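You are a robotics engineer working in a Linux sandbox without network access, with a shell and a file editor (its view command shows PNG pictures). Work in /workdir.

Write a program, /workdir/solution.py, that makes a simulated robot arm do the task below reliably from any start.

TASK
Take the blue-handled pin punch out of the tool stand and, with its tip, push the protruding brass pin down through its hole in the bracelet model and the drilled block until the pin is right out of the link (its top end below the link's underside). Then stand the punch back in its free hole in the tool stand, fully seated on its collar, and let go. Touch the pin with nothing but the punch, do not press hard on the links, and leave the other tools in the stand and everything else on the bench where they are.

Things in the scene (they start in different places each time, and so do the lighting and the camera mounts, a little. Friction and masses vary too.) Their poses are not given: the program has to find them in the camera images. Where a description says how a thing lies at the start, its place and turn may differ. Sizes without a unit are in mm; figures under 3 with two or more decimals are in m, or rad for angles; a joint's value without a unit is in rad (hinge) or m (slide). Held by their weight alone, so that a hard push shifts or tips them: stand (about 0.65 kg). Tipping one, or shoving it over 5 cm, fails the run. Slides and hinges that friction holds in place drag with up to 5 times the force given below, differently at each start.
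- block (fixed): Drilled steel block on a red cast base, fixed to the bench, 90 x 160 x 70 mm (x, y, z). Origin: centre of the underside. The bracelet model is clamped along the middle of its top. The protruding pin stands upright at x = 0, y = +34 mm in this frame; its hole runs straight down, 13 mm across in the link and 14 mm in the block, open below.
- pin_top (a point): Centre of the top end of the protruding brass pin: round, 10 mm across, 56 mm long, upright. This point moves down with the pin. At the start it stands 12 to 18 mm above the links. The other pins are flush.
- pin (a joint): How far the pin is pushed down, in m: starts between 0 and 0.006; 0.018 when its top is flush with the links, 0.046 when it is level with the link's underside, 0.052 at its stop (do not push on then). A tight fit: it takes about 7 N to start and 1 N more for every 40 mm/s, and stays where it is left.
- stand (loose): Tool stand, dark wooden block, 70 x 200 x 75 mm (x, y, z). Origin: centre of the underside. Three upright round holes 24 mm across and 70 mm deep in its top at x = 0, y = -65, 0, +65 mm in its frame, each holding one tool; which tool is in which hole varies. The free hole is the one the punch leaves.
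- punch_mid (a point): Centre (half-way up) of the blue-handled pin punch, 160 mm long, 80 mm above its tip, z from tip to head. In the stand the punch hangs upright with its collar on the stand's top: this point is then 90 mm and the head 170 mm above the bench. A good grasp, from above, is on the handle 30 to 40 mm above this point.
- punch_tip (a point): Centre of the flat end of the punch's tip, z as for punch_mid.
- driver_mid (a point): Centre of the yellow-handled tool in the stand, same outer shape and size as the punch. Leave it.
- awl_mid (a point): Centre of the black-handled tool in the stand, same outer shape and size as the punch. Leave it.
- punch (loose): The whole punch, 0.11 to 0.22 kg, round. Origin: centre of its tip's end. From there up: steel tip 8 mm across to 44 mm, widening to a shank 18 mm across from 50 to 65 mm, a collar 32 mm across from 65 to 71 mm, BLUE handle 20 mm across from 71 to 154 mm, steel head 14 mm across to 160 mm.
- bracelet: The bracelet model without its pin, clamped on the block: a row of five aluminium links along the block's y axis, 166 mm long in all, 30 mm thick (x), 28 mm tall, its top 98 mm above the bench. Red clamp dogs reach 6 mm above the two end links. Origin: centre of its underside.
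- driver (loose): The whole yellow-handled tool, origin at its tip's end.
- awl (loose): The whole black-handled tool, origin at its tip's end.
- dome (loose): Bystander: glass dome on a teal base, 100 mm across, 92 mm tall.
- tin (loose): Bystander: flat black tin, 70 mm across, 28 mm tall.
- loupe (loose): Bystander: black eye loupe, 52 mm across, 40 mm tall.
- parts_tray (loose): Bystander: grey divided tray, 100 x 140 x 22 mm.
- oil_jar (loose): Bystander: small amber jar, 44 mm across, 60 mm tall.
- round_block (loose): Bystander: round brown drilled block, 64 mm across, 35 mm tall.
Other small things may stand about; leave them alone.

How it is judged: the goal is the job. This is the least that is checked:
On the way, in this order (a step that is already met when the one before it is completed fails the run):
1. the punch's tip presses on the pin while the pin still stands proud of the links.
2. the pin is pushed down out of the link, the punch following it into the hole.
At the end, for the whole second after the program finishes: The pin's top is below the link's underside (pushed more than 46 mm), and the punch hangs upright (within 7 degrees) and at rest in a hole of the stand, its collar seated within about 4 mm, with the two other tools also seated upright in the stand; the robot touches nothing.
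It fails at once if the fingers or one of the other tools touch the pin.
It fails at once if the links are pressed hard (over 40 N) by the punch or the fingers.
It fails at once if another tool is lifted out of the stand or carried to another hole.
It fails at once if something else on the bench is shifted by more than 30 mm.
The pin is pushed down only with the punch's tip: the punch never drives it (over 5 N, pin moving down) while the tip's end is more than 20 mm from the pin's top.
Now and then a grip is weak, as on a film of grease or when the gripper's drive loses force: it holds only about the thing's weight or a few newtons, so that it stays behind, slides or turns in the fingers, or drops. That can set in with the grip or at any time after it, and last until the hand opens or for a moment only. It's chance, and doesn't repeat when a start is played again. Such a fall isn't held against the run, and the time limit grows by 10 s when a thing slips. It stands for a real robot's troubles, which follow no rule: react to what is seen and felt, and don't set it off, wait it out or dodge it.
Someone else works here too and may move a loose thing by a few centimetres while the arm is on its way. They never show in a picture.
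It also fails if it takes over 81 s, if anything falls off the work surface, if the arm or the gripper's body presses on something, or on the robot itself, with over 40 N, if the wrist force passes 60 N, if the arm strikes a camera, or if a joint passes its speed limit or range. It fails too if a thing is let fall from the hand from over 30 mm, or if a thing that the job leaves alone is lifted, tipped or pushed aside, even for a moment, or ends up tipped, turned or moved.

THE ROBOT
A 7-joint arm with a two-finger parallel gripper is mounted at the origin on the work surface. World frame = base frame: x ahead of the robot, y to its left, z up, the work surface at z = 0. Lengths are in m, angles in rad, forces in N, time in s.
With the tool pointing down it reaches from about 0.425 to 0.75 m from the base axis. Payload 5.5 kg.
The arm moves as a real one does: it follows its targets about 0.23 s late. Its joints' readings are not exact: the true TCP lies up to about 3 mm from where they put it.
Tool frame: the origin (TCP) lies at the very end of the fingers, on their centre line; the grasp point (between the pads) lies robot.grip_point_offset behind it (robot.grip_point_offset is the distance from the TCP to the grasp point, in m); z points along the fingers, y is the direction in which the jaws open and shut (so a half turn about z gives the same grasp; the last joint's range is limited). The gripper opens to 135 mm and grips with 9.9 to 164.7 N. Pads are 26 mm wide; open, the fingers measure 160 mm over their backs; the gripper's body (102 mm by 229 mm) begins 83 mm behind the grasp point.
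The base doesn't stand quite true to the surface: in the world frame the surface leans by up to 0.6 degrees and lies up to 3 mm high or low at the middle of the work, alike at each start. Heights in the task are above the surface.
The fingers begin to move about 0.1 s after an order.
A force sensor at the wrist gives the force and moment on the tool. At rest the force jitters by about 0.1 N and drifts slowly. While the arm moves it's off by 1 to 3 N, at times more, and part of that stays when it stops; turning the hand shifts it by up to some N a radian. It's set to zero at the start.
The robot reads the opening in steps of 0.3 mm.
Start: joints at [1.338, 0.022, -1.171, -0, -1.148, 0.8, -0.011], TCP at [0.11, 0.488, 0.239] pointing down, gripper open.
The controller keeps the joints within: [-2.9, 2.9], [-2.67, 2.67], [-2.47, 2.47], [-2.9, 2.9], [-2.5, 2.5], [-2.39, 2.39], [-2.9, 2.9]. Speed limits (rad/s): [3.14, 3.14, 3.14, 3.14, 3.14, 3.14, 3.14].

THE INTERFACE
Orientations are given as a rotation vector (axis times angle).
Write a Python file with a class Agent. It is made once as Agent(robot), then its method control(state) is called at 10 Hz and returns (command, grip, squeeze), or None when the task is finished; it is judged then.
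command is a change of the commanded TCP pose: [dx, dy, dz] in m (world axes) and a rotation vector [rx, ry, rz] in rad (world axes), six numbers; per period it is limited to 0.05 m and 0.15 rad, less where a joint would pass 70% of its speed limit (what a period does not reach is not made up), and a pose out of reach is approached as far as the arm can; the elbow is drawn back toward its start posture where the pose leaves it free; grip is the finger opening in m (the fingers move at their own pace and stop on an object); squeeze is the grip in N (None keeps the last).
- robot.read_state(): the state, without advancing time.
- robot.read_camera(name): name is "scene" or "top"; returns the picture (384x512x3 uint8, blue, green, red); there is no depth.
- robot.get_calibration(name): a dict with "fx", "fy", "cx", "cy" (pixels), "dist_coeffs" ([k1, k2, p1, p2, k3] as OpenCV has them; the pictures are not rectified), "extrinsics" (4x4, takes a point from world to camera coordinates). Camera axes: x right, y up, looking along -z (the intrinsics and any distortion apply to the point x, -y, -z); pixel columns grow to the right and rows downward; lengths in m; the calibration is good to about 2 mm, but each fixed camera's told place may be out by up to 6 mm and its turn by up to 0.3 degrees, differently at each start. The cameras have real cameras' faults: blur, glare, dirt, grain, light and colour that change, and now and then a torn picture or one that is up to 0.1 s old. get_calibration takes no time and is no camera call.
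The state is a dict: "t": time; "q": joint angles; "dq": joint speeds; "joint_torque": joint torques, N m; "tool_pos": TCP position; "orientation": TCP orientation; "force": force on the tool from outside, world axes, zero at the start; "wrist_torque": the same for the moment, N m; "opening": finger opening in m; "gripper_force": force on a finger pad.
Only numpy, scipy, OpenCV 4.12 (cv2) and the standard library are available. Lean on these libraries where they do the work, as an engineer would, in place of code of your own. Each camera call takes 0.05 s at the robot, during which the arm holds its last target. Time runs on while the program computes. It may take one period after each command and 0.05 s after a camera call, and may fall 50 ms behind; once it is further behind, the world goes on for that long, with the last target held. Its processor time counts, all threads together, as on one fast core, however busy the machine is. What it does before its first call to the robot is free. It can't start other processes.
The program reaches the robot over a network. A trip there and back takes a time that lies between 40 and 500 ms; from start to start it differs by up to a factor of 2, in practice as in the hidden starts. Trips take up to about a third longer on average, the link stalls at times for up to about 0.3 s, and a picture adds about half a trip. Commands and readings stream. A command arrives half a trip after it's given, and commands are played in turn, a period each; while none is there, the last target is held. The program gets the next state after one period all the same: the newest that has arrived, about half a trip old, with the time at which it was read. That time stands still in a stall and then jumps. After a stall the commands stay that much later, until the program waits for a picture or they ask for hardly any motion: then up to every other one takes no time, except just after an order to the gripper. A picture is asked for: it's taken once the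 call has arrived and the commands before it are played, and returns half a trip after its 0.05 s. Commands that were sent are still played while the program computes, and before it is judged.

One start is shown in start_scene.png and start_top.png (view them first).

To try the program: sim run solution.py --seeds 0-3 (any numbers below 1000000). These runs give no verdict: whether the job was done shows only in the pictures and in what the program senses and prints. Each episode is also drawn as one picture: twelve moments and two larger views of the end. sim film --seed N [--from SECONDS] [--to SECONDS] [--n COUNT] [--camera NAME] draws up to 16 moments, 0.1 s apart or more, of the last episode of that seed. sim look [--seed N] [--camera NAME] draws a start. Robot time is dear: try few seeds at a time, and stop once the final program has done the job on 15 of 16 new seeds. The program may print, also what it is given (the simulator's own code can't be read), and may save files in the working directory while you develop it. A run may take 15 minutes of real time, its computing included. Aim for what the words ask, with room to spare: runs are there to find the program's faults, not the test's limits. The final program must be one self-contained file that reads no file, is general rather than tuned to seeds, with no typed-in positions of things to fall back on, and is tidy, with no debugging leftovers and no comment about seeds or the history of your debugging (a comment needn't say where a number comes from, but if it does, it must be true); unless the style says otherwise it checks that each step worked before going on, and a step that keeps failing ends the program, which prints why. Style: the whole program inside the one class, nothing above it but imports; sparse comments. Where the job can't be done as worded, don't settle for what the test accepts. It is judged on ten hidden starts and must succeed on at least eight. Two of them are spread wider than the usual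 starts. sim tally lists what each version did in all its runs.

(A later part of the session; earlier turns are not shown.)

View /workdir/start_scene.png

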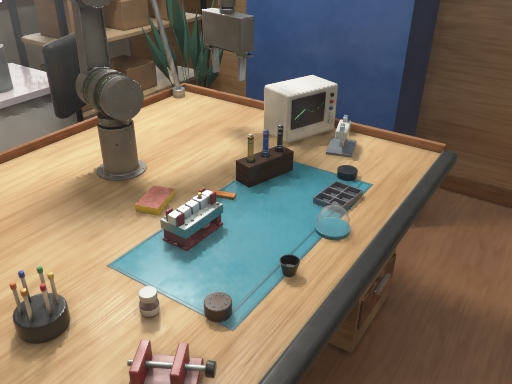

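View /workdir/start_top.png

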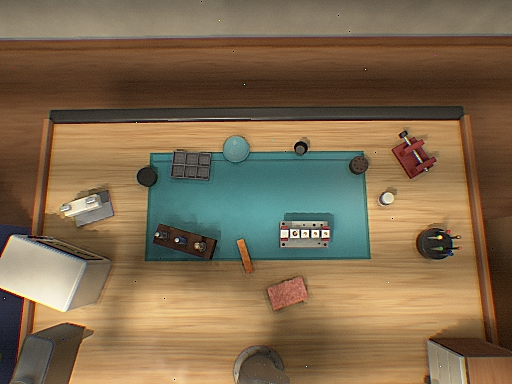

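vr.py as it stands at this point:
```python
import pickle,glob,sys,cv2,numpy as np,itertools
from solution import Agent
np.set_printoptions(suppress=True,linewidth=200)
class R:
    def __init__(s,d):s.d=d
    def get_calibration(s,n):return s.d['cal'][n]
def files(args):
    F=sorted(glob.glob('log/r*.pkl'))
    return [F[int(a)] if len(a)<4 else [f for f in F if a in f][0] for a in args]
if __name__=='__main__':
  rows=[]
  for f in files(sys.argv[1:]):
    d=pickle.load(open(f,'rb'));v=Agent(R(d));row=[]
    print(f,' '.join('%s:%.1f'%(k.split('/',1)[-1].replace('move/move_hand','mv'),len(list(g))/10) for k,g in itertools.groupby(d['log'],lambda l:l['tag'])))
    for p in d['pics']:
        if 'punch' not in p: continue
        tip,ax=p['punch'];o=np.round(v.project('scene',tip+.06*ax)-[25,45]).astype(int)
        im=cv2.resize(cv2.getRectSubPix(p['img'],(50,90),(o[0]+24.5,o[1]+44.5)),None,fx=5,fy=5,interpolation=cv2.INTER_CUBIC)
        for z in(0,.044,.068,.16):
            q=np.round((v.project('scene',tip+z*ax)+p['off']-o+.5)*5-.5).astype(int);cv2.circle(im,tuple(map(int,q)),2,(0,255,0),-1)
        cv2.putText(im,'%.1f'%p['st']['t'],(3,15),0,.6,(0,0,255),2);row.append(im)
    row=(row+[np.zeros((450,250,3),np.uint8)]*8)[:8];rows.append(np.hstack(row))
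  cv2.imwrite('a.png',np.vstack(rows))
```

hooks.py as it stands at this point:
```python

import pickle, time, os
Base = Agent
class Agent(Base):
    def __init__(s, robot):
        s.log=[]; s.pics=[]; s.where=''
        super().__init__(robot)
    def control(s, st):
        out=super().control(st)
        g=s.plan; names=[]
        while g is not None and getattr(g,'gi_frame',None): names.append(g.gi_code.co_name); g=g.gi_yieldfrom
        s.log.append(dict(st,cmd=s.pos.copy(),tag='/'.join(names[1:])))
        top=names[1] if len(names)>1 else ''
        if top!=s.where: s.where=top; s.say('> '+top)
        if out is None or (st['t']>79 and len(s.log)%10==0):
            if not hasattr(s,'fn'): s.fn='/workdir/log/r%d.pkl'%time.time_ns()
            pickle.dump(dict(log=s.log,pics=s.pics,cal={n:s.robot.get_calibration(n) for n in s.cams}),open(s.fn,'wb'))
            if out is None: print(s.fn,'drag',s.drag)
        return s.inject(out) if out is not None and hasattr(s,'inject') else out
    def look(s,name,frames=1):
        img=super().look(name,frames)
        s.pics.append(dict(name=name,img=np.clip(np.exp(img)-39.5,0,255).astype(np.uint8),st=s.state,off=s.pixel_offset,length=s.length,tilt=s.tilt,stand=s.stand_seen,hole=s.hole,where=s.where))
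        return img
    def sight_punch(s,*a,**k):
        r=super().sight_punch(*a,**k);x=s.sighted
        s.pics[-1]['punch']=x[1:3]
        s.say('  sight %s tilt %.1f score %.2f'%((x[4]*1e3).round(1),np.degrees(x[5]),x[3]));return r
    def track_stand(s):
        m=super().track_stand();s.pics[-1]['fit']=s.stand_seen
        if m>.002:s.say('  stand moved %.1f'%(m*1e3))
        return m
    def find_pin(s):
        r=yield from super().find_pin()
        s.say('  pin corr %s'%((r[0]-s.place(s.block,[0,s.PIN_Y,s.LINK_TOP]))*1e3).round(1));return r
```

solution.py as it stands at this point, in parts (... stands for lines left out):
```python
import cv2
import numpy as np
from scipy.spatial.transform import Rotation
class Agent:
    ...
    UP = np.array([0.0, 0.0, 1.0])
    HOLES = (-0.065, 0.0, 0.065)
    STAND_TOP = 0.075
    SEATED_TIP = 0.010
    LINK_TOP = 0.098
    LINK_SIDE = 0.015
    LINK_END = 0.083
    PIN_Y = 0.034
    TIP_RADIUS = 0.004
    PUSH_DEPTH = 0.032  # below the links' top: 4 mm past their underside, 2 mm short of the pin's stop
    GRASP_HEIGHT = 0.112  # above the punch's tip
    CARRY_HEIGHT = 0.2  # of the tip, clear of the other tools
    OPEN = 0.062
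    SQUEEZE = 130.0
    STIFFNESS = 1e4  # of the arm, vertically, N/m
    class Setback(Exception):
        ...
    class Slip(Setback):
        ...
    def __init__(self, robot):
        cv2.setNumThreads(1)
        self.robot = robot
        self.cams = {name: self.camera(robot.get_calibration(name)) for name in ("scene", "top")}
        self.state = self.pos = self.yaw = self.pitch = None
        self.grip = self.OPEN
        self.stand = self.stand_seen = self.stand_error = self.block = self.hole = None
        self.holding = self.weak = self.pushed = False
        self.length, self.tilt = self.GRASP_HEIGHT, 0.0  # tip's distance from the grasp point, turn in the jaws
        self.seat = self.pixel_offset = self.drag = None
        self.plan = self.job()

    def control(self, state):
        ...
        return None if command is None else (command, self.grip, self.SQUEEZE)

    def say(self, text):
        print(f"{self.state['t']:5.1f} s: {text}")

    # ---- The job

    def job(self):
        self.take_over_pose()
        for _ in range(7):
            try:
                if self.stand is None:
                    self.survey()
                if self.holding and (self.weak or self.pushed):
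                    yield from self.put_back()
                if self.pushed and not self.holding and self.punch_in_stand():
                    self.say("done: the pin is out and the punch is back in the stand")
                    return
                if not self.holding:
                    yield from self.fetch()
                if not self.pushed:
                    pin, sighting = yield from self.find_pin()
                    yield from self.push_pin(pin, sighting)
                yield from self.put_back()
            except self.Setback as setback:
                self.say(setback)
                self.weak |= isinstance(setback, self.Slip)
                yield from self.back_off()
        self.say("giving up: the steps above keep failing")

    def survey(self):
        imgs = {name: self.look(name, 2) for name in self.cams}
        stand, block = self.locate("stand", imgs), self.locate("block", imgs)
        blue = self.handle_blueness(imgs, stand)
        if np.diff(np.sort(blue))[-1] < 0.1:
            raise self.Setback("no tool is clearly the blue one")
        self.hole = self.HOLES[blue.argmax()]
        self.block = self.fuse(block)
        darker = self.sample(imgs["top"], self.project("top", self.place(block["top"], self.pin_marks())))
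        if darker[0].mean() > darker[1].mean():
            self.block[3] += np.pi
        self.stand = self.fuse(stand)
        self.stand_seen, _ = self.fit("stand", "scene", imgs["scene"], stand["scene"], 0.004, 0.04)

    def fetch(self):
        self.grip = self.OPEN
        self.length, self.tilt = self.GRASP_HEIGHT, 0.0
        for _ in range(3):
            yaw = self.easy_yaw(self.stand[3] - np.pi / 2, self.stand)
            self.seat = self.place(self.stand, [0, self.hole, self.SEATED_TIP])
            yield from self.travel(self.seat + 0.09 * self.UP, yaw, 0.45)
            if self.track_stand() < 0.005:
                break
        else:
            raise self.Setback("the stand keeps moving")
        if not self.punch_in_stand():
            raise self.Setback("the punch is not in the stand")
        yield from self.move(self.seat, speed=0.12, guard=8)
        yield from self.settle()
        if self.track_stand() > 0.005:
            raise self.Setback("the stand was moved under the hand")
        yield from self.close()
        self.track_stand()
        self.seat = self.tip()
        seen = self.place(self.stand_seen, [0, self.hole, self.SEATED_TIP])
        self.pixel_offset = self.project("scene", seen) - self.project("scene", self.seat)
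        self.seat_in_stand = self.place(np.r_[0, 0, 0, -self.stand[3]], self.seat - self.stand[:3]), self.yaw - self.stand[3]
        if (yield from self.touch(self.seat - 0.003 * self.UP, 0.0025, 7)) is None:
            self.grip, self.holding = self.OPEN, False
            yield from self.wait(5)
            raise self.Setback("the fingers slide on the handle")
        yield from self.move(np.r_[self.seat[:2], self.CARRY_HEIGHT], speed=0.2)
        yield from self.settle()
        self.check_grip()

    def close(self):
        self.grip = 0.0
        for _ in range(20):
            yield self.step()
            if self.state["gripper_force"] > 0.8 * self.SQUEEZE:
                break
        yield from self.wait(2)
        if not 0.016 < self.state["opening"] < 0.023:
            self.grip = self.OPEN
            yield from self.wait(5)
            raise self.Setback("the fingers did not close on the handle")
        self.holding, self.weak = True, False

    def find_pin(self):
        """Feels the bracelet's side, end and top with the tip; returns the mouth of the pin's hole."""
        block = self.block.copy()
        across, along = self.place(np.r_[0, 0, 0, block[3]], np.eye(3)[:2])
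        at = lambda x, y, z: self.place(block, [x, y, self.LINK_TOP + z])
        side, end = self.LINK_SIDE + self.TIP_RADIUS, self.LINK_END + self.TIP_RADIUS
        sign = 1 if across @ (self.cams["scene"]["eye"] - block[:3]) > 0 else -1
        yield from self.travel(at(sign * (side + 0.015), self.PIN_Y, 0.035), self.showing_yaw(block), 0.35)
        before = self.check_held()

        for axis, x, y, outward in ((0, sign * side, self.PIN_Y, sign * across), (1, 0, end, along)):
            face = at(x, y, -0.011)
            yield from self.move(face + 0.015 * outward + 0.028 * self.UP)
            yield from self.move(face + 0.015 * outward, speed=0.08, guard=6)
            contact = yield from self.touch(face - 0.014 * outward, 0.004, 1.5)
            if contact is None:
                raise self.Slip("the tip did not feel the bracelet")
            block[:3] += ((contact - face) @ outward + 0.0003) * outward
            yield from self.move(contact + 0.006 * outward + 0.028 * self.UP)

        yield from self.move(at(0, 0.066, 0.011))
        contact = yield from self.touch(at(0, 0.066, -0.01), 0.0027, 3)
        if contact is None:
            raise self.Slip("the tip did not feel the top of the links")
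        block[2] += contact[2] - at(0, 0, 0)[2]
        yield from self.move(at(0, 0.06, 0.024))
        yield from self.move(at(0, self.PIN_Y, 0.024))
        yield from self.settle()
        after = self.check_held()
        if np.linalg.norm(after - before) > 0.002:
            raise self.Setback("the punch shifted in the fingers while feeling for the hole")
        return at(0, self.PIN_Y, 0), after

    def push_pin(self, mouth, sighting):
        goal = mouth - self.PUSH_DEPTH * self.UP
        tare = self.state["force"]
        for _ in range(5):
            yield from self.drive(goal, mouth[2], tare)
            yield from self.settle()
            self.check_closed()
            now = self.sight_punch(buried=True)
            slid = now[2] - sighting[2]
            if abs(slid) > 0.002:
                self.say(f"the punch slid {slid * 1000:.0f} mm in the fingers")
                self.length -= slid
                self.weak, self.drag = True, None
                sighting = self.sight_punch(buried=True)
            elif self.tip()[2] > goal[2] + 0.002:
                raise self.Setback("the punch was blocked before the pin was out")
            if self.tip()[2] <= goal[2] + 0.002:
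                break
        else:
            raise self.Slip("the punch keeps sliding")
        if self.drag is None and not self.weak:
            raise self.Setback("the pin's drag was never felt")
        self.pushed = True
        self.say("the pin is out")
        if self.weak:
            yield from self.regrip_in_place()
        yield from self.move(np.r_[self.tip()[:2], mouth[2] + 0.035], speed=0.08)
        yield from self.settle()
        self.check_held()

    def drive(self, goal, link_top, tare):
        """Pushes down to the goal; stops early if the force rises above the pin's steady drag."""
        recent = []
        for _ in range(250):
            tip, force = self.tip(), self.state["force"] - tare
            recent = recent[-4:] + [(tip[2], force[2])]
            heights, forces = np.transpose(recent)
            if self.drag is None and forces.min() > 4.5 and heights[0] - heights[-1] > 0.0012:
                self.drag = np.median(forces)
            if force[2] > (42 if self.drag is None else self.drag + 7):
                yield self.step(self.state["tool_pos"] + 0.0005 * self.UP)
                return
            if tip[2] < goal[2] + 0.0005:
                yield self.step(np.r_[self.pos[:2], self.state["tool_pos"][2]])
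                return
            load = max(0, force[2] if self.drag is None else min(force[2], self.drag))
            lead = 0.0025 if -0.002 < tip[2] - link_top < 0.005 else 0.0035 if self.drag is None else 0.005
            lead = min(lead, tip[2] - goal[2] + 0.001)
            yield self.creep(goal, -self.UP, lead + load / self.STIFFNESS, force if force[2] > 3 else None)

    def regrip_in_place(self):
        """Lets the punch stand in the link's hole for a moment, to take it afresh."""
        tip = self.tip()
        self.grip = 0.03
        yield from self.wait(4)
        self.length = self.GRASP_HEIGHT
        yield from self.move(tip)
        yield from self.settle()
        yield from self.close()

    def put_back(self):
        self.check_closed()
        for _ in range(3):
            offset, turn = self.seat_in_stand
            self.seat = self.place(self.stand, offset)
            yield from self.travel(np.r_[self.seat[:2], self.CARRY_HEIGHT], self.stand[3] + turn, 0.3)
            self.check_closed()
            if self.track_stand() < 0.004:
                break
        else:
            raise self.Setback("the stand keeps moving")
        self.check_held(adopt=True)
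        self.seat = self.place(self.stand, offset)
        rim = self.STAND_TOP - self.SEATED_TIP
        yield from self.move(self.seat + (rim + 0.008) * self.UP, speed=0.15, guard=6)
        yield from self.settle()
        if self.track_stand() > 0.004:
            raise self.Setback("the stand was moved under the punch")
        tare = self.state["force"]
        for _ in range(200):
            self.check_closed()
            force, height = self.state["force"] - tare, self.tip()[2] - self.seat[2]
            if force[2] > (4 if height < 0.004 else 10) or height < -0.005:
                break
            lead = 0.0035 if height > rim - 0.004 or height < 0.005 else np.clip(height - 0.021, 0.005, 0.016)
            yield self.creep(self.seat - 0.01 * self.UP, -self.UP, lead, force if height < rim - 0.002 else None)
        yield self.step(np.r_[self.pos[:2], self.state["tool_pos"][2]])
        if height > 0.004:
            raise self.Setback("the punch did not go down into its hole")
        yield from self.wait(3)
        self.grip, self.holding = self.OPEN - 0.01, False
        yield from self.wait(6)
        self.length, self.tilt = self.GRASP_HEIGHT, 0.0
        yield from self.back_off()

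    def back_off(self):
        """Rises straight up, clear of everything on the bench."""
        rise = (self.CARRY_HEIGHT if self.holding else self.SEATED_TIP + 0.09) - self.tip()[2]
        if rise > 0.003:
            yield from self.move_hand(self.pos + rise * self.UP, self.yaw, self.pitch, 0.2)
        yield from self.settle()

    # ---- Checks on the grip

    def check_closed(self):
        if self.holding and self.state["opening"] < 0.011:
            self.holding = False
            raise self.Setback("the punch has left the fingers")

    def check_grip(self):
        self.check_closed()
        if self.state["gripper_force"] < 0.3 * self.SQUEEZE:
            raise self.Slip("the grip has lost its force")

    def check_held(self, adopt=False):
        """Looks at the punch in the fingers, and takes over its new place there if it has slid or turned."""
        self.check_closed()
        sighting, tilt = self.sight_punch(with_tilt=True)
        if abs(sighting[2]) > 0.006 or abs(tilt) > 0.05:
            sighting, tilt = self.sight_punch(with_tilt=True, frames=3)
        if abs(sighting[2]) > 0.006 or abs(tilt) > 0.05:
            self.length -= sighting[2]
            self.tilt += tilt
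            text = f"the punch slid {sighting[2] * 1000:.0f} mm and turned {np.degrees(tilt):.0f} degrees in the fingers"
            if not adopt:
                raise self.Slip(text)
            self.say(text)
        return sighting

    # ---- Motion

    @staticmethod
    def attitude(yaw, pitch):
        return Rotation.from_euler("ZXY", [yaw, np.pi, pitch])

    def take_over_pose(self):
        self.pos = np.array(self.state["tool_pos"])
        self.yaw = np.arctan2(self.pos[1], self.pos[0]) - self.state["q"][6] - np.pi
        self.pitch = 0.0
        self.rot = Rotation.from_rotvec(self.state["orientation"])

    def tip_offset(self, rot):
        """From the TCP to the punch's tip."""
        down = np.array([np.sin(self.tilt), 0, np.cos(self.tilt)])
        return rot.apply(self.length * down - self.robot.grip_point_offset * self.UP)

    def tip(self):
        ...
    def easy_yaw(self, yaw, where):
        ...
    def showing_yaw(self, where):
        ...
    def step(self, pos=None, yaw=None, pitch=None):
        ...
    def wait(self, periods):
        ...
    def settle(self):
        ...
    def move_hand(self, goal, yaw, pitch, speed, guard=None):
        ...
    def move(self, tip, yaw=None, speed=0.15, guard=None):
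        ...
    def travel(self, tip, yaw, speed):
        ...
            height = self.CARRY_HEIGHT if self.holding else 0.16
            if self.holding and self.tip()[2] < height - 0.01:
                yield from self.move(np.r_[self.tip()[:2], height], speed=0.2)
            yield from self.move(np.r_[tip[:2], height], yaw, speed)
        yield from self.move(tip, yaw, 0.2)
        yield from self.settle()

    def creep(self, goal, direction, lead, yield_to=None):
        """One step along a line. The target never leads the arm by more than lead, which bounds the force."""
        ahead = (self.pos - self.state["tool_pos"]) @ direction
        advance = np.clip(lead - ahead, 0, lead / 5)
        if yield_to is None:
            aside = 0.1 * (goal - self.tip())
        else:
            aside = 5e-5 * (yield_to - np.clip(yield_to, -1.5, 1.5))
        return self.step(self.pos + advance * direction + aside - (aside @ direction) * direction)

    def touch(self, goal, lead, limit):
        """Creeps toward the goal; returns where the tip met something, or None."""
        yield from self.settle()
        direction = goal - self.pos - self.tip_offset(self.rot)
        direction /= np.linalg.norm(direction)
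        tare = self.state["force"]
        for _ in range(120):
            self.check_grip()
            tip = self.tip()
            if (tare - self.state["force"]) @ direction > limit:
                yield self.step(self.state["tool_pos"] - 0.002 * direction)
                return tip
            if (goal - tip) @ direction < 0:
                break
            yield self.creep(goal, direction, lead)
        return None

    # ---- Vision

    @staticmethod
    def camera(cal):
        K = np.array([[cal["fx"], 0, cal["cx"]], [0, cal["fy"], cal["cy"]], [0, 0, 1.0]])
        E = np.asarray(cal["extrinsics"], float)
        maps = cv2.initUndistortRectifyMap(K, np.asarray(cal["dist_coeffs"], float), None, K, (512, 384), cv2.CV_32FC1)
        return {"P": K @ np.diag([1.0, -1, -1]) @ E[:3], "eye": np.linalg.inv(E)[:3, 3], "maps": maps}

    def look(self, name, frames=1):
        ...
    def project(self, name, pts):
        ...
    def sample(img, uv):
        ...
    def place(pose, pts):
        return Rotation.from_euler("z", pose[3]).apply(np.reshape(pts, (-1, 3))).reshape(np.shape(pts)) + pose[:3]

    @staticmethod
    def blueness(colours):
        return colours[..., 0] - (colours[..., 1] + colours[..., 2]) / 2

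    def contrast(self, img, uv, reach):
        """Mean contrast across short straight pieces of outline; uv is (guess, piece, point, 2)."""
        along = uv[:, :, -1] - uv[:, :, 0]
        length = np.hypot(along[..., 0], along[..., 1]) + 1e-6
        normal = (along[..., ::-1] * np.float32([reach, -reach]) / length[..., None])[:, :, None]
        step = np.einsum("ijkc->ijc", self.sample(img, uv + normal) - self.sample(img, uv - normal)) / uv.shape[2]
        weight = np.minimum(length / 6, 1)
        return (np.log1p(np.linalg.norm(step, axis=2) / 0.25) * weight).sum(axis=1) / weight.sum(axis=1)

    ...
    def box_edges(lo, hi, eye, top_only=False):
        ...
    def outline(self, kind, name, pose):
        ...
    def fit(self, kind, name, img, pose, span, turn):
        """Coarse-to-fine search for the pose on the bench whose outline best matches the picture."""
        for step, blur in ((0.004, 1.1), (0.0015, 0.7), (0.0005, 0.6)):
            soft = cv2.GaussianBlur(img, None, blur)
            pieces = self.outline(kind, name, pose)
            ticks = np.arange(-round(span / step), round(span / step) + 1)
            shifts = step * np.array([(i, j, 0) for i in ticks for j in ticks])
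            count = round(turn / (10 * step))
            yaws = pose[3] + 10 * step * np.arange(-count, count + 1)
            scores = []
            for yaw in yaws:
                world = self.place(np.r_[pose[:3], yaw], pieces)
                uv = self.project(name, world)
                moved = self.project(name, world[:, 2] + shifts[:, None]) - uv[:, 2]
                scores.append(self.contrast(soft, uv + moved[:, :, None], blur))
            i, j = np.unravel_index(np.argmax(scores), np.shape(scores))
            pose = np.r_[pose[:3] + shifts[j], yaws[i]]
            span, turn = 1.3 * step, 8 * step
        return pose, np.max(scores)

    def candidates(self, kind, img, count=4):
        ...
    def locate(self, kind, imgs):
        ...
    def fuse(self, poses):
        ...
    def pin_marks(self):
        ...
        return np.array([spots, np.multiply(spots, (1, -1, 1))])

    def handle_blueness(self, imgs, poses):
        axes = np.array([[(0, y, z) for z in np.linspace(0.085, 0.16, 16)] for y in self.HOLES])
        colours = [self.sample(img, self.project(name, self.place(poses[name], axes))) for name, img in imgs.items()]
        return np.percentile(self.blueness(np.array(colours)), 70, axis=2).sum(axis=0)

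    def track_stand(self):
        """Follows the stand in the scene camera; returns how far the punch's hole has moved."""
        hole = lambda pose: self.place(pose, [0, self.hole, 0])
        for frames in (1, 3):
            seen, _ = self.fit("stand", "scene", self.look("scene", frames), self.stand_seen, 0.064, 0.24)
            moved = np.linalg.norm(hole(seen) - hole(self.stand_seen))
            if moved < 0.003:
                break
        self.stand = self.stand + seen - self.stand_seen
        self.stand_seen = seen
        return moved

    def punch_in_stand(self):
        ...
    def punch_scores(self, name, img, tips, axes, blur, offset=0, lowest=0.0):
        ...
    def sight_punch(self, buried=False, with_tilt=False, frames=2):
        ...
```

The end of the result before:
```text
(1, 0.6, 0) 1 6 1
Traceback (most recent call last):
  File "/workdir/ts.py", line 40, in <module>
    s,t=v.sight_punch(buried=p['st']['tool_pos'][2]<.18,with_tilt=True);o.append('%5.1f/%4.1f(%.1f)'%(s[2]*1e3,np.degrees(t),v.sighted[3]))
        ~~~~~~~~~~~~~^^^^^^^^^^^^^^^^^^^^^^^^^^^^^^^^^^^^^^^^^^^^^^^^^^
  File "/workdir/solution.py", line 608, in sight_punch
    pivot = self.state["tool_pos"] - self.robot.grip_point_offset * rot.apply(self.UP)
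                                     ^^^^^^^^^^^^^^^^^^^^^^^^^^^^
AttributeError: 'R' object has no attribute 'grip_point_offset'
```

```bash
cd /workdir; sed -i 's/^class R:/class R:\n    grip_point_offset=.0115/' vr.py; python3 ts.py
```

```text
(1, 0.6, 0) 1 6 1
      0.4/ 0.2(1.2)  -0.5/-0.0(1.2)   0.8/ 3.2(0.9)  -0.2/ 0.2(1.3)  -0.8/-0.1(0.7)
     -1.0/-1.1(1.0)  -0.3/-1.1(1.0)  -1.6/ 0.5(1.0)  -0.8/-0.9(1.0)   2.3/-0.0(0.5)
      0.9/-0.0(1.3)   0.3/-0.0(1.2)   2.1/-0.2(1.1)  -0.0/-0.2(1.2)  -2.2/-0.0(1.4)
     -8.3/-0.0(0.7)  -8.6/ 0.2(0.7)   0.3/ 1.3(0.8)   0.3/ 1.1(0.8)  -8.2/ 0.1(0.7)  -0.6/-0.0(1.0)  -1.0/ 0.0(1.0)  -1.1/-0.0(0.9)
(1, 0.6, 0) 2 2 1
     -0.8/-0.0(1.2)  -0.5/-0.0(1.2)   0.6/ 2.2(0.9)  -0.2/ 0.2(1.2)  -0.8/-0.1(0.8)
     -1.1/-0.7(1.0)  -0.3/-1.1(0.9)  -1.7/ 0.0(1.0)  -0.8/-0.9(1.0)   3.6/ 3.0(0.5)
      0.8/-0.2(1.3)   0.8/-0.1(1.2)   1.2/ 0.0(1.1)  -0.0/-0.0(1.2)  -2.2/-0.0(1.4)
     -8.9/-0.0(0.6)  -8.9/-0.0(0.6)   0.3/ 1.3(0.8)   0.3/ 1.1(0.8)  -8.9/-0.6(0.7)  -0.6/ 0.5(0.9)  -1.0/ 0.0(1.0)  -0.3/-0.0(0.9)
(1, 0.3, 0) 2 2 1
      0.4/ 0.2(1.1)  -0.0/ 0.1(1.2)   0.6/ 2.2(0.9)  -0.2/ 0.2(1.2)  -0.8/ 0.1(0.7)
     -1.3/-0.6(1.0)  -0.3/-1.1(0.9)  -1.7/ 0.0(1.0)  -0.8/-0.9(0.9)   1.2/-0.0(0.4)
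      0.8/-0.2(1.2)   0.8/-0.1(1.1)   1.2/ 0.0(1.0)  -0.0/-0.0(1.1)  -2.2/-0.0(1.3)
     -8.9/-0.0(0.6)  -8.9/-0.0(0.6)   0.3/ 1.3(0.7)   0.3/ 1.1(0.7)  -8.9/-0.6(0.6)  -0.6/ 0.5(0.8)  -1.0/ 0.0(1.0)  -0.5/-0.0(0.8)
(1, 0.3, 1) 2 2 1
      0.3/ 0.2(1.9)  -0.5/-0.0(1.9)   0.3/ 0.0(1.5)  -0.2/ 0.2(1.9)  -0.7/-0.1(1.2)
     -1.0/-1.3(1.4)  -0.5/-1.4(1.4)  -1.3/-0.5(1.2)  -0.7/-1.0(1.5)   1.2/-0.0(0.8)
      0.6/-0.3(2.0)   0.3/-0.1(1.8)   1.0/ 0.0(1.7)  -0.0/-0.0(1.8)  -2.2/-0.0(2.1)
     -0.9/-0.3(0.8)  -0.9/-0.3(0.9)   0.3/ 1.1(1.0)   0.3/ 1.4(1.0)  -0.8/-0.2(1.0)  -0.4/-0.2(1.5)  -0.8/ 0.8(1.7)  -0.9/-1.3(1.5)
(1, 0.3, 1) 2 2 -1
    -38.3/ 7.7(0.6)   5.1/ 7.9(0.6)  -9.4/ 0.2(0.6)  -5.7/ 2.8(0.6)  21.4/ 0.2(0.4)
     -2.6/ 0.5(0.7)  -4.3/ 1.1(0.6)  -2.7/ 0.0(0.8)  -3.0/-6.9(0.4)  -4.1/-2.2(0.4)
      8.8/12.4(0.6)  -0.9/-6.5(0.6) -42.2/-1.9(0.5)  32.0/29.0(0.6)  -2.8/-5.5(0.6)
    -18.8/-3.0(0.6) -18.8/-3.0(0.6)  -0.5/-1.1(0.5)  -8.3/ 0.2(0.5) -15.9/-0.5(0.5)  -4.2/-0.0(0.5) -21.1/ 0.0(0.7) -41.9/-3.7(0.4)
(0, 0.3, 1) 2 2 1
     -0.0/-0.0(0.9)  -0.8/-0.2(0.8)  -0.3/ 0.0(0.6)  -0.5/-0.0(0.9)  -1.0/-0.3(0.5)
     -0.8/-1.7(0.4)  -0.5/-1.1(0.5)   0.3/ 0.0(0.3)  -0.7/-1.7(0.6)   1.8/-0.0(0.4)
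     -0.5/-0.1(0.9)   0.3/-0.1(0.8)  -0.0/ 0.0(0.7)  -0.0/-0.3(0.8)  -2.2/-0.0(0.9)
     -0.8/-0.0(0.2)  -0.7/-0.0(0.3)  -0.0/ 0.7(0.4)   0.3/ 0.9(0.4)  -0.8/-0.2(0.4)  -0.0/-0.2(0.7)  -0.5/ 0.0(0.7)  -0.9/-0.5(0.7)
(0, 0.3, 1) 2 2 -1
    -34.8/ 7.3(0.2)   0.1/-0.0(0.1) -54.9/ 0.0(0.0)  -2.7/-0.0(0.1)  -3.6/-1.9(0.1)
      2.3/-0.0(0.0) -52.6/-0.0(0.1)   2.5/ 0.0(0.1)   9.8/ 1.0(0.1)  -6.0/-4.4(0.2)
     -0.2/ 1.9(0.1)   1.2/ 1.9(0.1) -48.4/ 0.0(0.0)   5.2/-0.2(0.1)  -4.7/-0.3(0.2)
    -29.4/-0.0(0.1) -18.9/-0.8(0.1)   3.1/-1.1(0.2)  -7.5/-0.0(0.2) -15.6/-0.0(0.1)  -7.5/-0.0(0.1) -11.3/ 0.2(0.1) -50.7/ 6.5(0.1)
```

```bash
cd /workdir; cat > tb.py <<'E'
from vr import *
f=lambda im:np.log(im.astype(np.float32)+40)
for fn in files(sys.argv[1:]):
    d=pickle.load(open(fn,'rb'));v=Agent(R(d));o=[]
    for p in d['pics']:
        if 'fit' not in p: continue
        c=v.sample(cv2.GaussianBlur(f(p['img']),None,.7),v.project('scene',v.place(p['fit'],np.array([[(0,p['hole'],z) for z in np.linspace(.085,.16,16)]]))))[0]
        o.append('%s%.0f:%.2f'%(p['where'][:1],p['st']['tool_pos'][2]*1e3,np.percentile(c[:,0]-c[:,1],75)))
    print(*o)
E
python3 tb.py 0 1 2 3
```

```text
f201:0.26 f111:0.23 f111:0.16 p301:-0.14 p185:-0.02
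f201:0.10 f111:0.09 f111:0.10 p301:-0.07 p185:-0.01
f201:0.23 f111:0.21 f111:-0.02 p301:0.04 p184:-0.03
f201:0.20 f111:0.06 f111:0.02 p310:-0.17 p185:-0.03 f201:0.22 f111:0.01 f111:-0.01
```

```bash
cd /workdir; python3 - <<'E'
s=open('solution.py').read()
def sub(a,b,new):
    global s
    i=s.index(a);j=s.index(b,i);s=s[:i]+new+s[j:]
s=s.replace('''        self.seat = self.pixel_offset = self.drag = None
''','''        self.seat = self.mouth = self.pixel_offset = self.drag = None
        self.background = {}
''')
sub('    def job(self):','    # ---- Motion','''    def job(self):
        self.take_over_pose()
        for _ in range(8):
            try:
                if self.stand is None:
                    self.survey()
                if not self.holding:
                    yield from self.fetch()
                if not (self.pushed or self.weak):
                    yield from self.find_pin()
                    yield from self.push_pin()
                yield from self.put_back()
                if self.pushed:
                    yield from self.back_off()
                    self.track_stand()
                    if not self.punch_stands_at(self.seen_seat(), self.look("scene")):
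                        raise self.Setback("the punch is not seen in the stand")
                    self.say("done: the pin is out and the punch is back in the stand")
                    return
            except self.Setback as setback:
                self.say(setback)
                self.weak |= isinstance(setback, self.Slip)
                yield from self.back_off()
        self.say("giving up: the steps above keep failing")

    def survey(self):
        imgs = self.background = {name: self.look(name, 2) for name in self.cams}
        stand, block = self.locate("stand", imgs), self.locate("block", imgs)
        blue = self.handle_blueness(imgs, stand)
        if np.diff(np.sort(blue))[-1] < 0.1:
            raise self.Setback("no tool is clearly the blue one")
        self.hole = self.HOLES[blue.argmax()]
        self.block = self.fuse(block)
        marks = self.sample(imgs["top"], self.project("top", self.place(block["top"], self.pin_marks())))
        if marks[0].mean() > marks[1].mean():
            self.block[3] += np.pi
        self.stand = self.fuse(stand)
        self.stand_seen, self.stand_score = self.fit("stand", "scene", imgs["scene"], stand["scene"], 0.004, 0.04)
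        self.handle_blue = self.blue_above(self.seen_seat(), imgs["scene"])

    def fetch(self):
        self.length, self.tilt = self.GRASP_HEIGHT, 0.0
        seat = lambda: self.place(self.stand, [0, self.hole, self.SEATED_TIP])
        if np.linalg.norm(self.tip() - seat()) > 0.05:
            self.grip = self.OPEN
            for _ in range(3):
                yaw = self.easy_yaw(self.stand[3] - np.pi / 2, self.stand)
                yield from self.travel(seat() + 0.085 * self.UP, yaw, 0.5)
                if self.track_stand() < 0.005:
                    break
            else:
                raise self.Setback("the stand keeps moving")
        yield from self.move(seat(), speed=0.13, guard=8)
        yield from self.settle()
        if self.track_stand() > 0.005:
            raise self.Setback("the stand was moved under the hand")
        tare = self.state["force"]
        yield from self.close()
        self.track_stand()
        self.seat = self.tip()
        self.pixel_offset = self.project("scene", self.seen_seat()) - self.project("scene", self.seat)
        offset = self.place(np.r_[0, 0, 0, -self.stand[3]], self.seat - self.stand[:3])
        self.seat_in_stand = offset, self.yaw - self.stand[3]
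        if (yield from self.touch(self.seat - 0.003 * self.UP, 0.004, 8, tare)) is None:
            yield from self.release()
            raise self.Setback("the fingers slide on the handle")
        yield from self.move(np.r_[self.seat[:2], self.CARRY_HEIGHT], speed=0.2)
        yield from self.wait(3)
        self.check_closed()

    def close(self):
        self.grip = 0.0
        for _ in range(15):
            yield self.step()
            if self.state["gripper_force"] > 0.8 * self.SQUEEZE:
                break
        yield from self.wait(1)
        if not 0.016 < self.state["opening"] < 0.023:
            yield from self.release()
            raise self.Setback("the fingers did not close on the handle")
        self.holding, self.weak = True, False

    def release(self, opening=0.052):
        self.grip, self.holding = opening, False
        for _ in range(15):
            yield self.step()
            if self.state["opening"] > opening - 0.004:
                break

    def find_pin(self):
        """Feels the bracelet's side, end and top with the tip, and stops over the pin."""
        block = self.block.copy()
        across, along = self.place(np.r_[0, 0, 0, block[3]], np.eye(3)[:2])
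        at = lambda x, y, z: self.place(block, [x, y, self.LINK_TOP + z])
        sign = 1 if across @ (self.cams["scene"]["eye"] - block[:3]) > 0 else -1
        side, end = sign * (self.LINK_SIDE + self.TIP_RADIUS), self.LINK_END + self.TIP_RADIUS
        gap = 0.014
        yield from self.travel(at(side + sign * gap, self.PIN_Y, 0.035), self.showing_yaw(block), 0.4)
        before = self.check_held()

        for x, y, outward in ((side, self.PIN_Y, sign * across), (0, end, along)):
            face = at(x, y, -0.011)
            yield from self.move(face + gap * outward + 0.028 * self.UP)
            yield from self.move(face + gap * outward, speed=0.08, guard=6)
            contact = yield from self.touch(face - 0.012 * outward, 0.0045, 1.5)
            if contact is None:
                raise self.Slip("the tip did not feel the bracelet")
            block[:3] += ((contact - face) @ outward + 0.0003) * outward
            yield from self.move(contact + 0.006 * outward + 0.028 * self.UP)

        yield from self.move(at(0, 0.066, 0.01))
        contact = yield from self.touch(at(0, 0.066, -0.01), 0.003, 3)
        if contact is None:
            raise self.Slip("the tip did not feel the top of the links")
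        block[2] += contact[2] - at(0, 0, 0)[2]
        yield from self.move(at(0, 0.06, 0.03))
        yield from self.move(at(0, self.PIN_Y, 0.032))
        yield from self.move(at(0, self.PIN_Y, 0.025))
        yield from self.settle()
        self.sighting = self.check_held()
        if np.any(abs(self.sighting - before) > (0.002, 0.003)):
            self.sighting = self.check_held(frames=3)
        if np.any(abs(self.sighting - before) > (0.002, 0.003)):
            raise self.Setback("the punch shifted in the fingers while feeling for the hole")
        self.mouth = at(0, self.PIN_Y, 0)

    def push_pin(self):
        tare, depth = self.state["force"], self.PUSH_DEPTH
        for _ in range(5):
            blocked, slack = yield from self.drive(self.mouth - depth * self.UP, tare)
            yield from self.settle()
            self.check_closed()
            slid = self.sight_punch(buried=True)[0][1] - self.sighting[1]
            slipped = abs(slid) > 0.003 or slack
            if slipped:
                self.say(f"the punch slid about {slid * 1000:.0f} mm in the fingers")
                self.length -= slid
                self.weak = True
            reached = self.mouth[2] - self.tip()[2]
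            if blocked and reached > self.PUSH_DEPTH - 0.003 or not (blocked or self.weak or self.drag is None):
                break
            if not slipped and blocked:
                raise self.Setback("the punch was blocked before the pin was out")
            if blocked:
                self.drag = None
            depth = self.PUSH_DEPTH + 0.007  # unsure of the depth now, so feel for the pin's stop
        else:
            raise self.Slip("the pin could not be driven home")
        self.pushed = True
        self.say("the pin is out")
        if self.weak:
            yield from self.regrip_in_place()
        yield from self.move(np.r_[self.mouth[:2], self.mouth[2] + 0.03], speed=0.1)
        yield from self.settle()
        self.check_held()

    def drive(self, goal, tare):
        """Pushes down to the goal. Returns whether the force rose above the pin's drag, and whether it sagged."""
        recent, sags = [], 0
        for _ in range(250):
            tip, force = self.tip(), self.state["force"][2] - tare[2]
            recent = recent[-4:] + [(tip[2], force)]
            heights, forces = np.transpose(recent)
            moving = heights[0] - heights[-1] > 0.0012
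            if self.drag is None and moving and forces.min() > 6:
                self.drag = np.median(forces)
            height = tip[2] - self.mouth[2]
            sags += bool(self.drag and moving and forces[0] > 0.9 * self.drag and 0.5 < force < 0.7 * self.drag)
            blocked = force > (42 if self.drag is None else self.drag + 7)
            if blocked or tip[2] < goal[2] + 0.0008:
                break
            lead = 0.0028 if -0.001 < height < 0.004 or height < -self.PUSH_DEPTH + 0.003 else 0.005
            if 0.001 < height < 0.006 and np.linalg.norm((goal - tip)[:2]) > 0.0012:
                lead = 0.0012
            load = np.clip(force, 0, self.drag or 42)
            yield self.creep(goal, -self.UP, min(lead, tip[2] - goal[2] + 0.0015) + load / self.STIFFNESS)
        else:
            blocked = True
        yield self.step(np.r_[self.pos[:2], self.state["tool_pos"][2] + 0.002 * blocked])
        return blocked, sags > 0

    def regrip_in_place(self):
        """Lets the punch stand in the link's hole for a moment, to take it afresh."""
        tip = self.tip()
        yield from self.release(0.03)
        self.length = self.GRASP_HEIGHT
        yield from self.move(tip)
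        yield from self.settle()
        yield from self.close()

    def put_back(self):
        offset, turn = self.seat_in_stand
        rim = self.STAND_TOP - self.SEATED_TIP
        for _ in range(3):
            self.check_closed()
            self.seat = self.place(self.stand, offset)
            yield from self.travel(np.r_[self.seat[:2], self.CARRY_HEIGHT], self.stand[3] + turn, 0.4)
            if self.track_stand() < 0.004:
                break
        else:
            raise self.Setback("the stand keeps moving")
        self.check_held(adopt=True)
        self.seat = self.place(self.stand, offset)
        yield from self.move(self.seat + (rim + 0.007) * self.UP, speed=0.17, guard=6)
        yield from self.settle()
        if self.track_stand() > 0.004:
            raise self.Setback("the stand was moved under the punch")
        tare = self.state["force"]
        for _ in range(150):
            force, height = self.state["force"] - tare, self.tip()[2] - self.seat[2]
            if force[2] > 10 or height < 0.0015 or self.state["opening"] < 0.011:
                break
            lead = 0.0045 if height > rim - 0.002 else np.clip(height - 0.02, 0.0055, 0.016)
            touching = height < rim - 0.002 and np.linalg.norm(force[:2]) > 2
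            yield self.creep(self.seat, -self.UP, min(lead, height + 0.001), force if touching else None)
        yield self.step(np.r_[self.pos[:2], self.state["tool_pos"][2]])
        if height > 0.022:
            self.check_closed()
            raise self.Setback("the punch did not go down into its hole")
        yield from self.release()
        self.length, self.tilt = self.GRASP_HEIGHT, 0.0

    def back_off(self):
        """Rises straight up, clear of everything on the bench."""
        rise = (self.CARRY_HEIGHT if self.holding else self.SEATED_TIP + 0.085) - self.tip()[2]
        if rise > 0.003:
            yield from self.move_hand(self.pos + rise * self.UP, self.yaw, self.pitch, 0.2)
        yield from self.settle()

    # ---- Checks on the grip

    def check_closed(self):
        if self.holding and self.state["opening"] < 0.011:
            self.holding = False
            raise self.Setback("the punch has left the fingers")

    def check_grip(self):
        self.check_closed()
        if self.state["gripper_force"] < 0.3 * self.SQUEEZE:
            raise self.Slip("the grip has lost its force")

    def check_held(self, adopt=False, frames=1):
        """Looks at the punch in the fingers, and takes over its new place there if it has slid or turned."""
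        self.check_closed()
        for frames in (frames, 3):
            sighting, tilt = self.sight_punch(frames=frames)
            if abs(sighting[1]) < 0.005 and abs(tilt) < 0.05:
                return sighting
        self.length -= sighting[1]
        self.tilt += tilt
        text = f"the punch slid {sighting[1] * 1000:.0f} mm and turned {np.degrees(tilt):.0f} degrees in the fingers"
        if not adopt:
            raise self.Slip(text)
        self.say(text)

''')
sub('    def creep(','    # ---- Vision','''    def creep(self, goal, direction, lead, yield_to=None):
        """One step along a line. The target never leads the arm by more than lead, which bounds the force."""
        ahead = (self.pos - self.state["tool_pos"]) @ direction
        advance = np.clip(lead - ahead, 0, lead / 4)
        aside = 0.13 * (goal - self.tip()) if yield_to is None else 5e-5 * yield_to
        return self.step(self.pos + advance * direction + aside - (aside @ direction) * direction)

    def touch(self, goal, lead, limit, tare=None):
        """Creeps toward the goal; returns where the tip met something, or None."""
        direction = goal - self.pos - self.tip_offset(self.rot)
        direction /= np.linalg.norm(direction)
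        if tare is None:
            yield from self.settle()
            tare = self.state["force"]
        for _ in range(100):
            self.check_grip()
            tip = self.tip()
            if (tare - self.state["force"]) @ direction > limit:
                yield self.step(self.state["tool_pos"] - 0.002 * direction)
                return tip
            if (goal - tip) @ direction < 0:
                break
            yield self.creep(goal, direction, lead)
        return None

''')
sub('    def contrast(','    @staticmethod\n    def box_edges','''    def steps_across(self, img, uv, reach):
        """The picture's step across short straight pieces of outline, uv = (guess, piece, point, 2); their lengths."""
        along = uv[:, :, -1] - uv[:, :, 0]
        length = np.hypot(along[..., 0], along[..., 1]) + 1e-6
        normal = (along[..., ::-1] * np.float32([reach, -reach]) / length[..., None])[:, :, None]
        step = self.sample(img, uv + normal) - self.sample(img, uv - normal)
        return np.einsum("ijkc->ijc", step) / uv.shape[2], length

    @staticmethod
    def strength(colour_change):
        return np.log1p(np.linalg.norm(colour_change, axis=2) / 0.25)

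''')
s=s.replace('''                scores.append(self.contrast(soft, uv + moved[:, :, None], blur))
''','''                steps, lengths = self.steps_across(soft, uv + moved[:, :, None], blur)
                scores.append(np.average(self.strength(steps), 1, np.minimum(lengths, 6)))
''')
s=s[:s.index('    def track_stand')]+'''    def seen_seat(self):
        """The seated punch's tip, as the scene camera has it."""
        return self.place(self.stand_seen, [0, self.hole, self.SEATED_TIP])

    def track_stand(self):
        """Follows the stand in the scene camera; returns how far the punch's hole has moved."""
        seat, last = self.seen_seat(), self.stand_seen
        for frames, span, turn in ((1, 0.008, 0.04), (3, 0.072, 0.32)):
            self.stand_seen, score = self.fit("stand", "scene", self.look("scene", frames), last, span, turn)
            moved = np.linalg.norm(self.seen_seat() - seat)
            if moved < 0.004 and score > 0.75 * self.stand_score:
                break
        self.stand = self.stand + self.stand_seen - last
        return moved

    def blue_above(self, tip, img, offset=0):
        handle = tip + np.outer(np.linspace(0.075, 0.15, 16), self.UP)
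        colours = self.sample(cv2.GaussianBlur(img, None, 0.7), self.project("scene", handle[None]) + offset)[0]
        return np.percentile(colours[:, 0] - colours[:, 1], 75)

    def punch_stands_at(self, tip, img, offset=0):
        return self.blue_above(tip, img, offset) > 0.45 * self.handle_blue

    def punch_scores(self, name, img, tips, axes, blur, offset=0, lowest=0):
        """How well the punch matches, for each tip and direction: by its edges, by being new in the picture, by colour."""
        # Ends of the outline's pieces in mm (along, aside, toward the camera), all wound the same way.
        sides = [((2, 4), (22, 4)), ((22, 4), (42, 4)), ((44, 4), (50, 9)), ((50, 9), (59, 9)),
                 ((64, 16), (72, 16)), ((78, 10), (96, 10))]
        arcs = [(65, 1, 9, 13), (71, -1, 11, 12)]
        ends = [((h0, s * r0, 0), (h1, s * r1, 0))[::s] for (h0, r0), (h1, r1) in sides for s in (-1, 1)]
        ends += [((h, s * r, f * d), (h, s * 15, f * 6))[::s * f] for h, f, r, d in arcs for s in (-1, 1)]
        ends += [((0, -4, 2), (0, 4, 2))] * 2
        model = np.array([np.linspace(a, b, 4) for a, b in ends if min(a[0], b[0]) >= lowest]) / 1000
        side = np.cross(axes, self.cams[name]["eye"] - tips)
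        side /= np.linalg.norm(side, axis=1, keepdims=True)
        frames = np.stack([axes, side, np.cross(side, axes)], axis=1)
        pixels = lambda pts: self.project(name, tips[:, None] + pts @ frames) + np.float32(offset)
        soft = cv2.GaussianBlur(img, None, blur)
        change = cv2.GaussianBlur(img - self.background[name], None, blur)
        newness = self.strength(change - np.median(change[::8, ::8], axis=(0, 1)))
        uv = pixels(model.reshape(-1, 3)).reshape(len(tips), -1, 4, 2)
        steps, lengths = self.steps_across(np.dstack([soft, newness]), uv, blur)
        edges = np.average(self.strength(steps[..., :3]) + steps[..., 3], 1, np.minimum(lengths, 2))
        blue = self.blueness(self.sample(soft, pixels(np.outer([38, 44, 50, 72, 78, 84, 90], [0.001, 0, 0]))))
        return edges + 0.3 * np.clip(blue[:, 3:].mean(axis=1) - blue[:, :3].mean(axis=1), -0.5, 0.5)

    def sight_punch(self, buried=False, frames=2):
        """How far the held punch's tip is seen from where it is thought to be, (aside, up), and how far it has turned."""
        img = self.look("scene", frames)
        rot = Rotation.from_rotvec(self.state["orientation"])
        pivot = self.state["tool_pos"] - self.robot.grip_point_offset * rot.apply(self.UP)
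        aside = np.cross(self.UP, self.cams["scene"]["eye"] - pivot)
        aside /= np.linalg.norm(aside)
        turns = 2 if buried else 15
        ranges = np.arange(-3, 4) * 0.002, np.arange(0.07, 0.165, 0.0025), self.tilt + np.arange(-turns, turns + 1) * 0.03
        for blur, steps in ((0.9, (0.0007, 0.0008, 0.01)), (0.6, (0.0003, 0.0003, 0.004)), (0.6, (0, 0, 0))):
            shifts, lengths, tilts = np.reshape(np.meshgrid(*ranges), (3, -1))
            axes = -rot.apply(np.c_[np.sin(tilts), 0 * tilts, np.cos(tilts)])
            tips = pivot + shifts[:, None] * aside - lengths[:, None] * axes
            scores = self.punch_scores("scene", img, tips, axes, blur, self.pixel_offset, 40 if buried else 0)
            k = np.argmax(scores - 0.4 * abs(tilts - self.tilt) - 1.5 * abs(lengths - self.length))
            ranges = [v[k] + step * np.arange(-4, 5) for v, step in zip((shifts, lengths, tilts), steps)]
        self.sighted = img, tips[k], axes[k], scores[k]
        return np.array([(tips[k] - self.tip()) @ aside, self.length - lengths[k]]), tilts[k] - self.tilt
'''
open('solution.py','w').write(s)
h=open('hooks.py').read()
h=h.replace("(x[4]*1e3).round(1),np.degrees(x[5])","(r[0]*1e3).round(1),np.degrees(r[1])").replace("(r[0]-s.place","(s.mouth-s.place")
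h+='''    def drive(s,goal,tare):
        n=len(s.log);r=yield from super().drive(goal,tare)
        o=s.tip()-s.state['tool_pos'];T=np.array([l['tool_pos']+o-s.mouth for l in s.log[n:]])
        s.say('  drive %s drag %s depth %.1f rim err %s'%(r,s.drag and round(s.drag,1),-T[-1,2]*1e3,(T[np.argmin(abs(T[:,2])),:2]*1e3).round(1)));return r
'''
open('hooks.py','w').write(h)
E
cat solution.py hooks.py > dev.py; sim run dev.py --seeds 4-11 | grep -v drawn
```

```text
seed 4: stopped at 81.00 s: out of time (81.0 s, 0.99 s of it while the program computed)
  peaks (forces smoothed over 0.04 s; joint_speed as a share of its limit): {'wrist_N': 3.35, 'joint_speed': 0.29}
  printed:
      0.9 s: > fetch
     12.9 s: the fingers did not close on the handle
     12.9 s: > back_off
     15.4 s: > fetch
     22.8 s: the fingers did not close on the handle
     22.8 s: > back_off
     25.3 s: > fetch
     32.8 s: the fingers did not close on the handle
     32.8 s: > back_off
     35.3 s: > fetch
     42.9 s: the fingers did not close on the handle
     42.9 s: > back_off
     45.4 s: > fetch
     52.8 s: the fingers did not close on the handle
     52.8 s: > back_off
     55.3 s: > fetch
     62.8 s: the fingers did not close on the handle
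     62.8 s: > back_off
     65.3 s: > fetch
     72.9 s: the fingers did not close on the handle
     72.9 s: > back_off
     75.4 s: > fetch
seed 5: ran (56.28 s, 1.46 s of it while the program computed)
  peaks (forces smoothed over 0.04 s; joint_speed as a share of its limit): {'wrist_N': 27.46, 'joint_speed': 0.29}
  printed:
      1.0 s: > fetch
     10.5 s: > find_pin
     13.8 s:   sight [0.4 0.6] tilt -0.1 score 1.56
     29.6 s:   sight [-0.1  0.9] tilt 0.0 score 1.74
     29.6 s:   pin corr [ 2.6  1.5 -2.8]
     29.6 s: > push_pin
     37.5 s:   drive (np.False_, False) drag 12.2 depth 31.3 rim err [0.1 0. ]
     38.3 s:   sight [ 1.2 -0.2] tilt -0.7 score 1.46
     38.3 s: the pin is out
     40.1 s:   sight [-0.2  0.4] tilt -0.1 score 1.81
     40.1 s: > put_back
     43.8 s:   sight [-1.9  5.3] tilt 1.5 score 1.32
     44.7 s:   sight [-1.9  4.8] tilt 2.4 score 1.34
     52.8 s: > back_off
     54.8 s: done: the pin is out and the punch is back in the stand
     54.8 s: > 
    /workdir/log/r1799223215587787204.pkl drag 12.24122019879118
seed 6: ran (58.48 s, 1.38 s of it while the program computed)
  peaks (forces smoothed over 0.04 s; joint_speed as a share of its limit): {'wrist_N': 49.81, 'joint_speed': 0.33}
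  printed:
      0.9 s: > fetch
     11.6 s: > find_pin
     15.3 s:   sight [-3.3  1.4] tilt 0.0 score 0.91
     29.8 s:   sight [-2.7 -0. ] tilt -0.2 score 0.85
     29.8 s:   pin corr [2.9 3.2 3.3]
     29.8 s: > push_pin
     38.2 s:   drive (np.False_, False) drag 11.8 depth 31.3 rim err [ 0.8 -0.5]
     40.5 s:   sight [-1.4  0.8] tilt -0.2 score 1.17
     40.5 s: the pin is out
     42.2 s:   sight [-3.6  0.7] tilt 0.2 score 0.81
     42.2 s: > put_back
     46.6 s:   sight [-0.4 -0.5] tilt -0.2 score 2.01
     55.1 s: > back_off
     57.1 s: done: the pin is out and the punch is back in the stand
     57.1 s: > 
    /workdir/log/r1799223215873972478.pkl drag 11.848205620170361
seed 7: ran (53.49 s, 1.43 s of it while the program computed)
  peaks (forces smoothed over 0.04 s; joint_speed as a share of its limit): {'wrist_N': 39.29, 'joint_speed': 0.26}
  printed:
      0.9 s: > fetch
     10.3 s: > find_pin
     13.7 s:   sight [-2.   1.7] tilt 0.2 score 1.17
     28.2 s:   sight [-2.3  1.8] tilt 0.5 score 1.46
     28.2 s:   pin corr [ 1.4  2.4 -1.8]
     28.2 s: > push_pin
     35.3 s:   drive (np.False_, False) drag 9.0 depth 32.1 rim err [ 0.4 -0.1]
     36.0 s:   sight [-2.3  2. ] tilt 0.7 score 1.28
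     36.0 s: the pin is out
     37.8 s:   sight [-1.8  1.5] tilt 0.3 score 1.56
     37.8 s: > put_back
     41.2 s:   sight [-1.1  1.2] tilt 0.0 score 1.10
     50.2 s: > back_off
     52.1 s: done: the pin is out and the punch is back in the stand
     52.1 s: > 
    /workdir/log/r1799223214065205564.pkl drag 9.048893508801902
seed 8: ran (52.13 s, 1.33 s of it while the program computed)
  peaks (forces smoothed over 0.04 s; joint_speed as a share of its limit): {'wrist_N': 30.58, 'joint_speed': 0.34}
  printed:
      0.7 s: > fetch
     11.0 s: > find_pin
     14.0 s:   sight [ 3.4 -2.5] tilt -0.7 score 1.66
     28.0 s:   sight [ 3.8 -2.2] tilt -0.8 score 1.71
     28.0 s:   pin corr [-4.3  1.3  2. ]
     28.0 s: > push_pin
     34.5 s:   drive (np.False_, False) drag 12.0 depth 31.3 rim err [-0.4 -0.1]
     36.5 s:   sight [ 4.3 -2.2] tilt -0.9 score 1.79
     36.5 s: the pin is out
     38.1 s:   sight [ 3.8 -2.2] tilt -0.3 score 1.93
     38.1 s: > put_back
     41.5 s:   sight [ 3.1 -2.2] tilt -0.1 score 1.41
     49.1 s: > back_off
     50.8 s: done: the pin is out and the punch is back in the stand
     50.8 s: > 
    /workdir/log/r1799223243426653365.pkl drag 11.980917372852826
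seed 9: ran (48.76 s, 1.39 s of it while the program computed)
  peaks (forces smoothed over 0.04 s; joint_speed as a share of its limit): {'wrist_N': 26.55, 'joint_speed': 0.35}
  printed:
      0.7 s: > fetch
      6.5 s:   stand moved 2.0
      7.3 s:   stand moved 2.1
      9.6 s: > find_pin
     12.8 s:   sight [0.6 0.3] tilt -0.2 score 1.64
     27.8 s:   sight [0.7 0.8] tilt 0.0 score 1.42
     27.8 s:   pin corr [-2.8  1.6 -2. ]
     27.8 s: > push_pin
     32.8 s:   drive (np.False_, False) drag 12.2 depth 31.9 rim err [-0.1  0. ]
     33.4 s:   sight [ 0.1 -0.2] tilt 1.8 score 1.68
     33.4 s: the pin is out
     35.0 s:   sight [0.9 0.6] tilt 0.0 score 1.46
     35.0 s: > put_back
     38.4 s:   sight [ 2.1 -0.3] tilt -0.2 score 1.51
     45.7 s: > back_off
     47.4 s: done: the pin is out and the punch is back in the stand
     47.4 s: > 
    /workdir/log/r1799223243400679907.pkl drag 12.151965169130749
seed 10: stopped at 81.00 s: out of time (81.0 s, 1.51 s of it while the program computed)
  peaks (forces smoothed over 0.04 s; joint_speed as a share of its limit): {'wrist_N': 24.55, 'joint_speed': 0.29}
  printed:
      0.9 s: > fetch
     11.9 s:   stand moved 11.9
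     13.3 s: the fingers slide on the handle
     13.3 s: > back_off
     15.9 s: > fetch
     22.4 s: the fingers did not close on the handle
     22.4 s: > back_off
     24.9 s: > fetch
     27.7 s:   stand moved 10.3
     35.5 s: the fingers did not close on the handle
     35.5 s: > back_off
     38.0 s: > fetch
     45.4 s: the fingers did not close on the handle
     45.4 s: > back_off
     47.9 s: > fetch
     55.3 s: the fingers did not close on the handle
     55.3 s: > back_off
     57.8 s: > fetch
     65.2 s: the fingers did not close on the handle
     65.2 s: > back_off
     67.8 s: > fetch
     75.2 s: the fingers did not close on the handle
     75.2 s: > back_off
     77.7 s: > fetch
seed 11: stopped at 30.82 s: the force at the wrist passed 60 N (30.82 s, 1.56 s of it while the program computed)
  peaks (forces smoothed over 0.04 s; joint_speed as a share of its limit): {'wrist_N': 64.03, 'joint_speed': 0.29}
  printed:
      1.0 s: > fetch
     12.2 s:   stand moved 20.2
     13.9 s: the fingers slide on the handle
     13.9 s: > back_off
     16.5 s: > fetch
     23.8 s:   stand moved 20.1
     25.0 s: the fingers slide on the handle
     25.0 s: > back_off
     27.5 s: > fetch
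8 run
```

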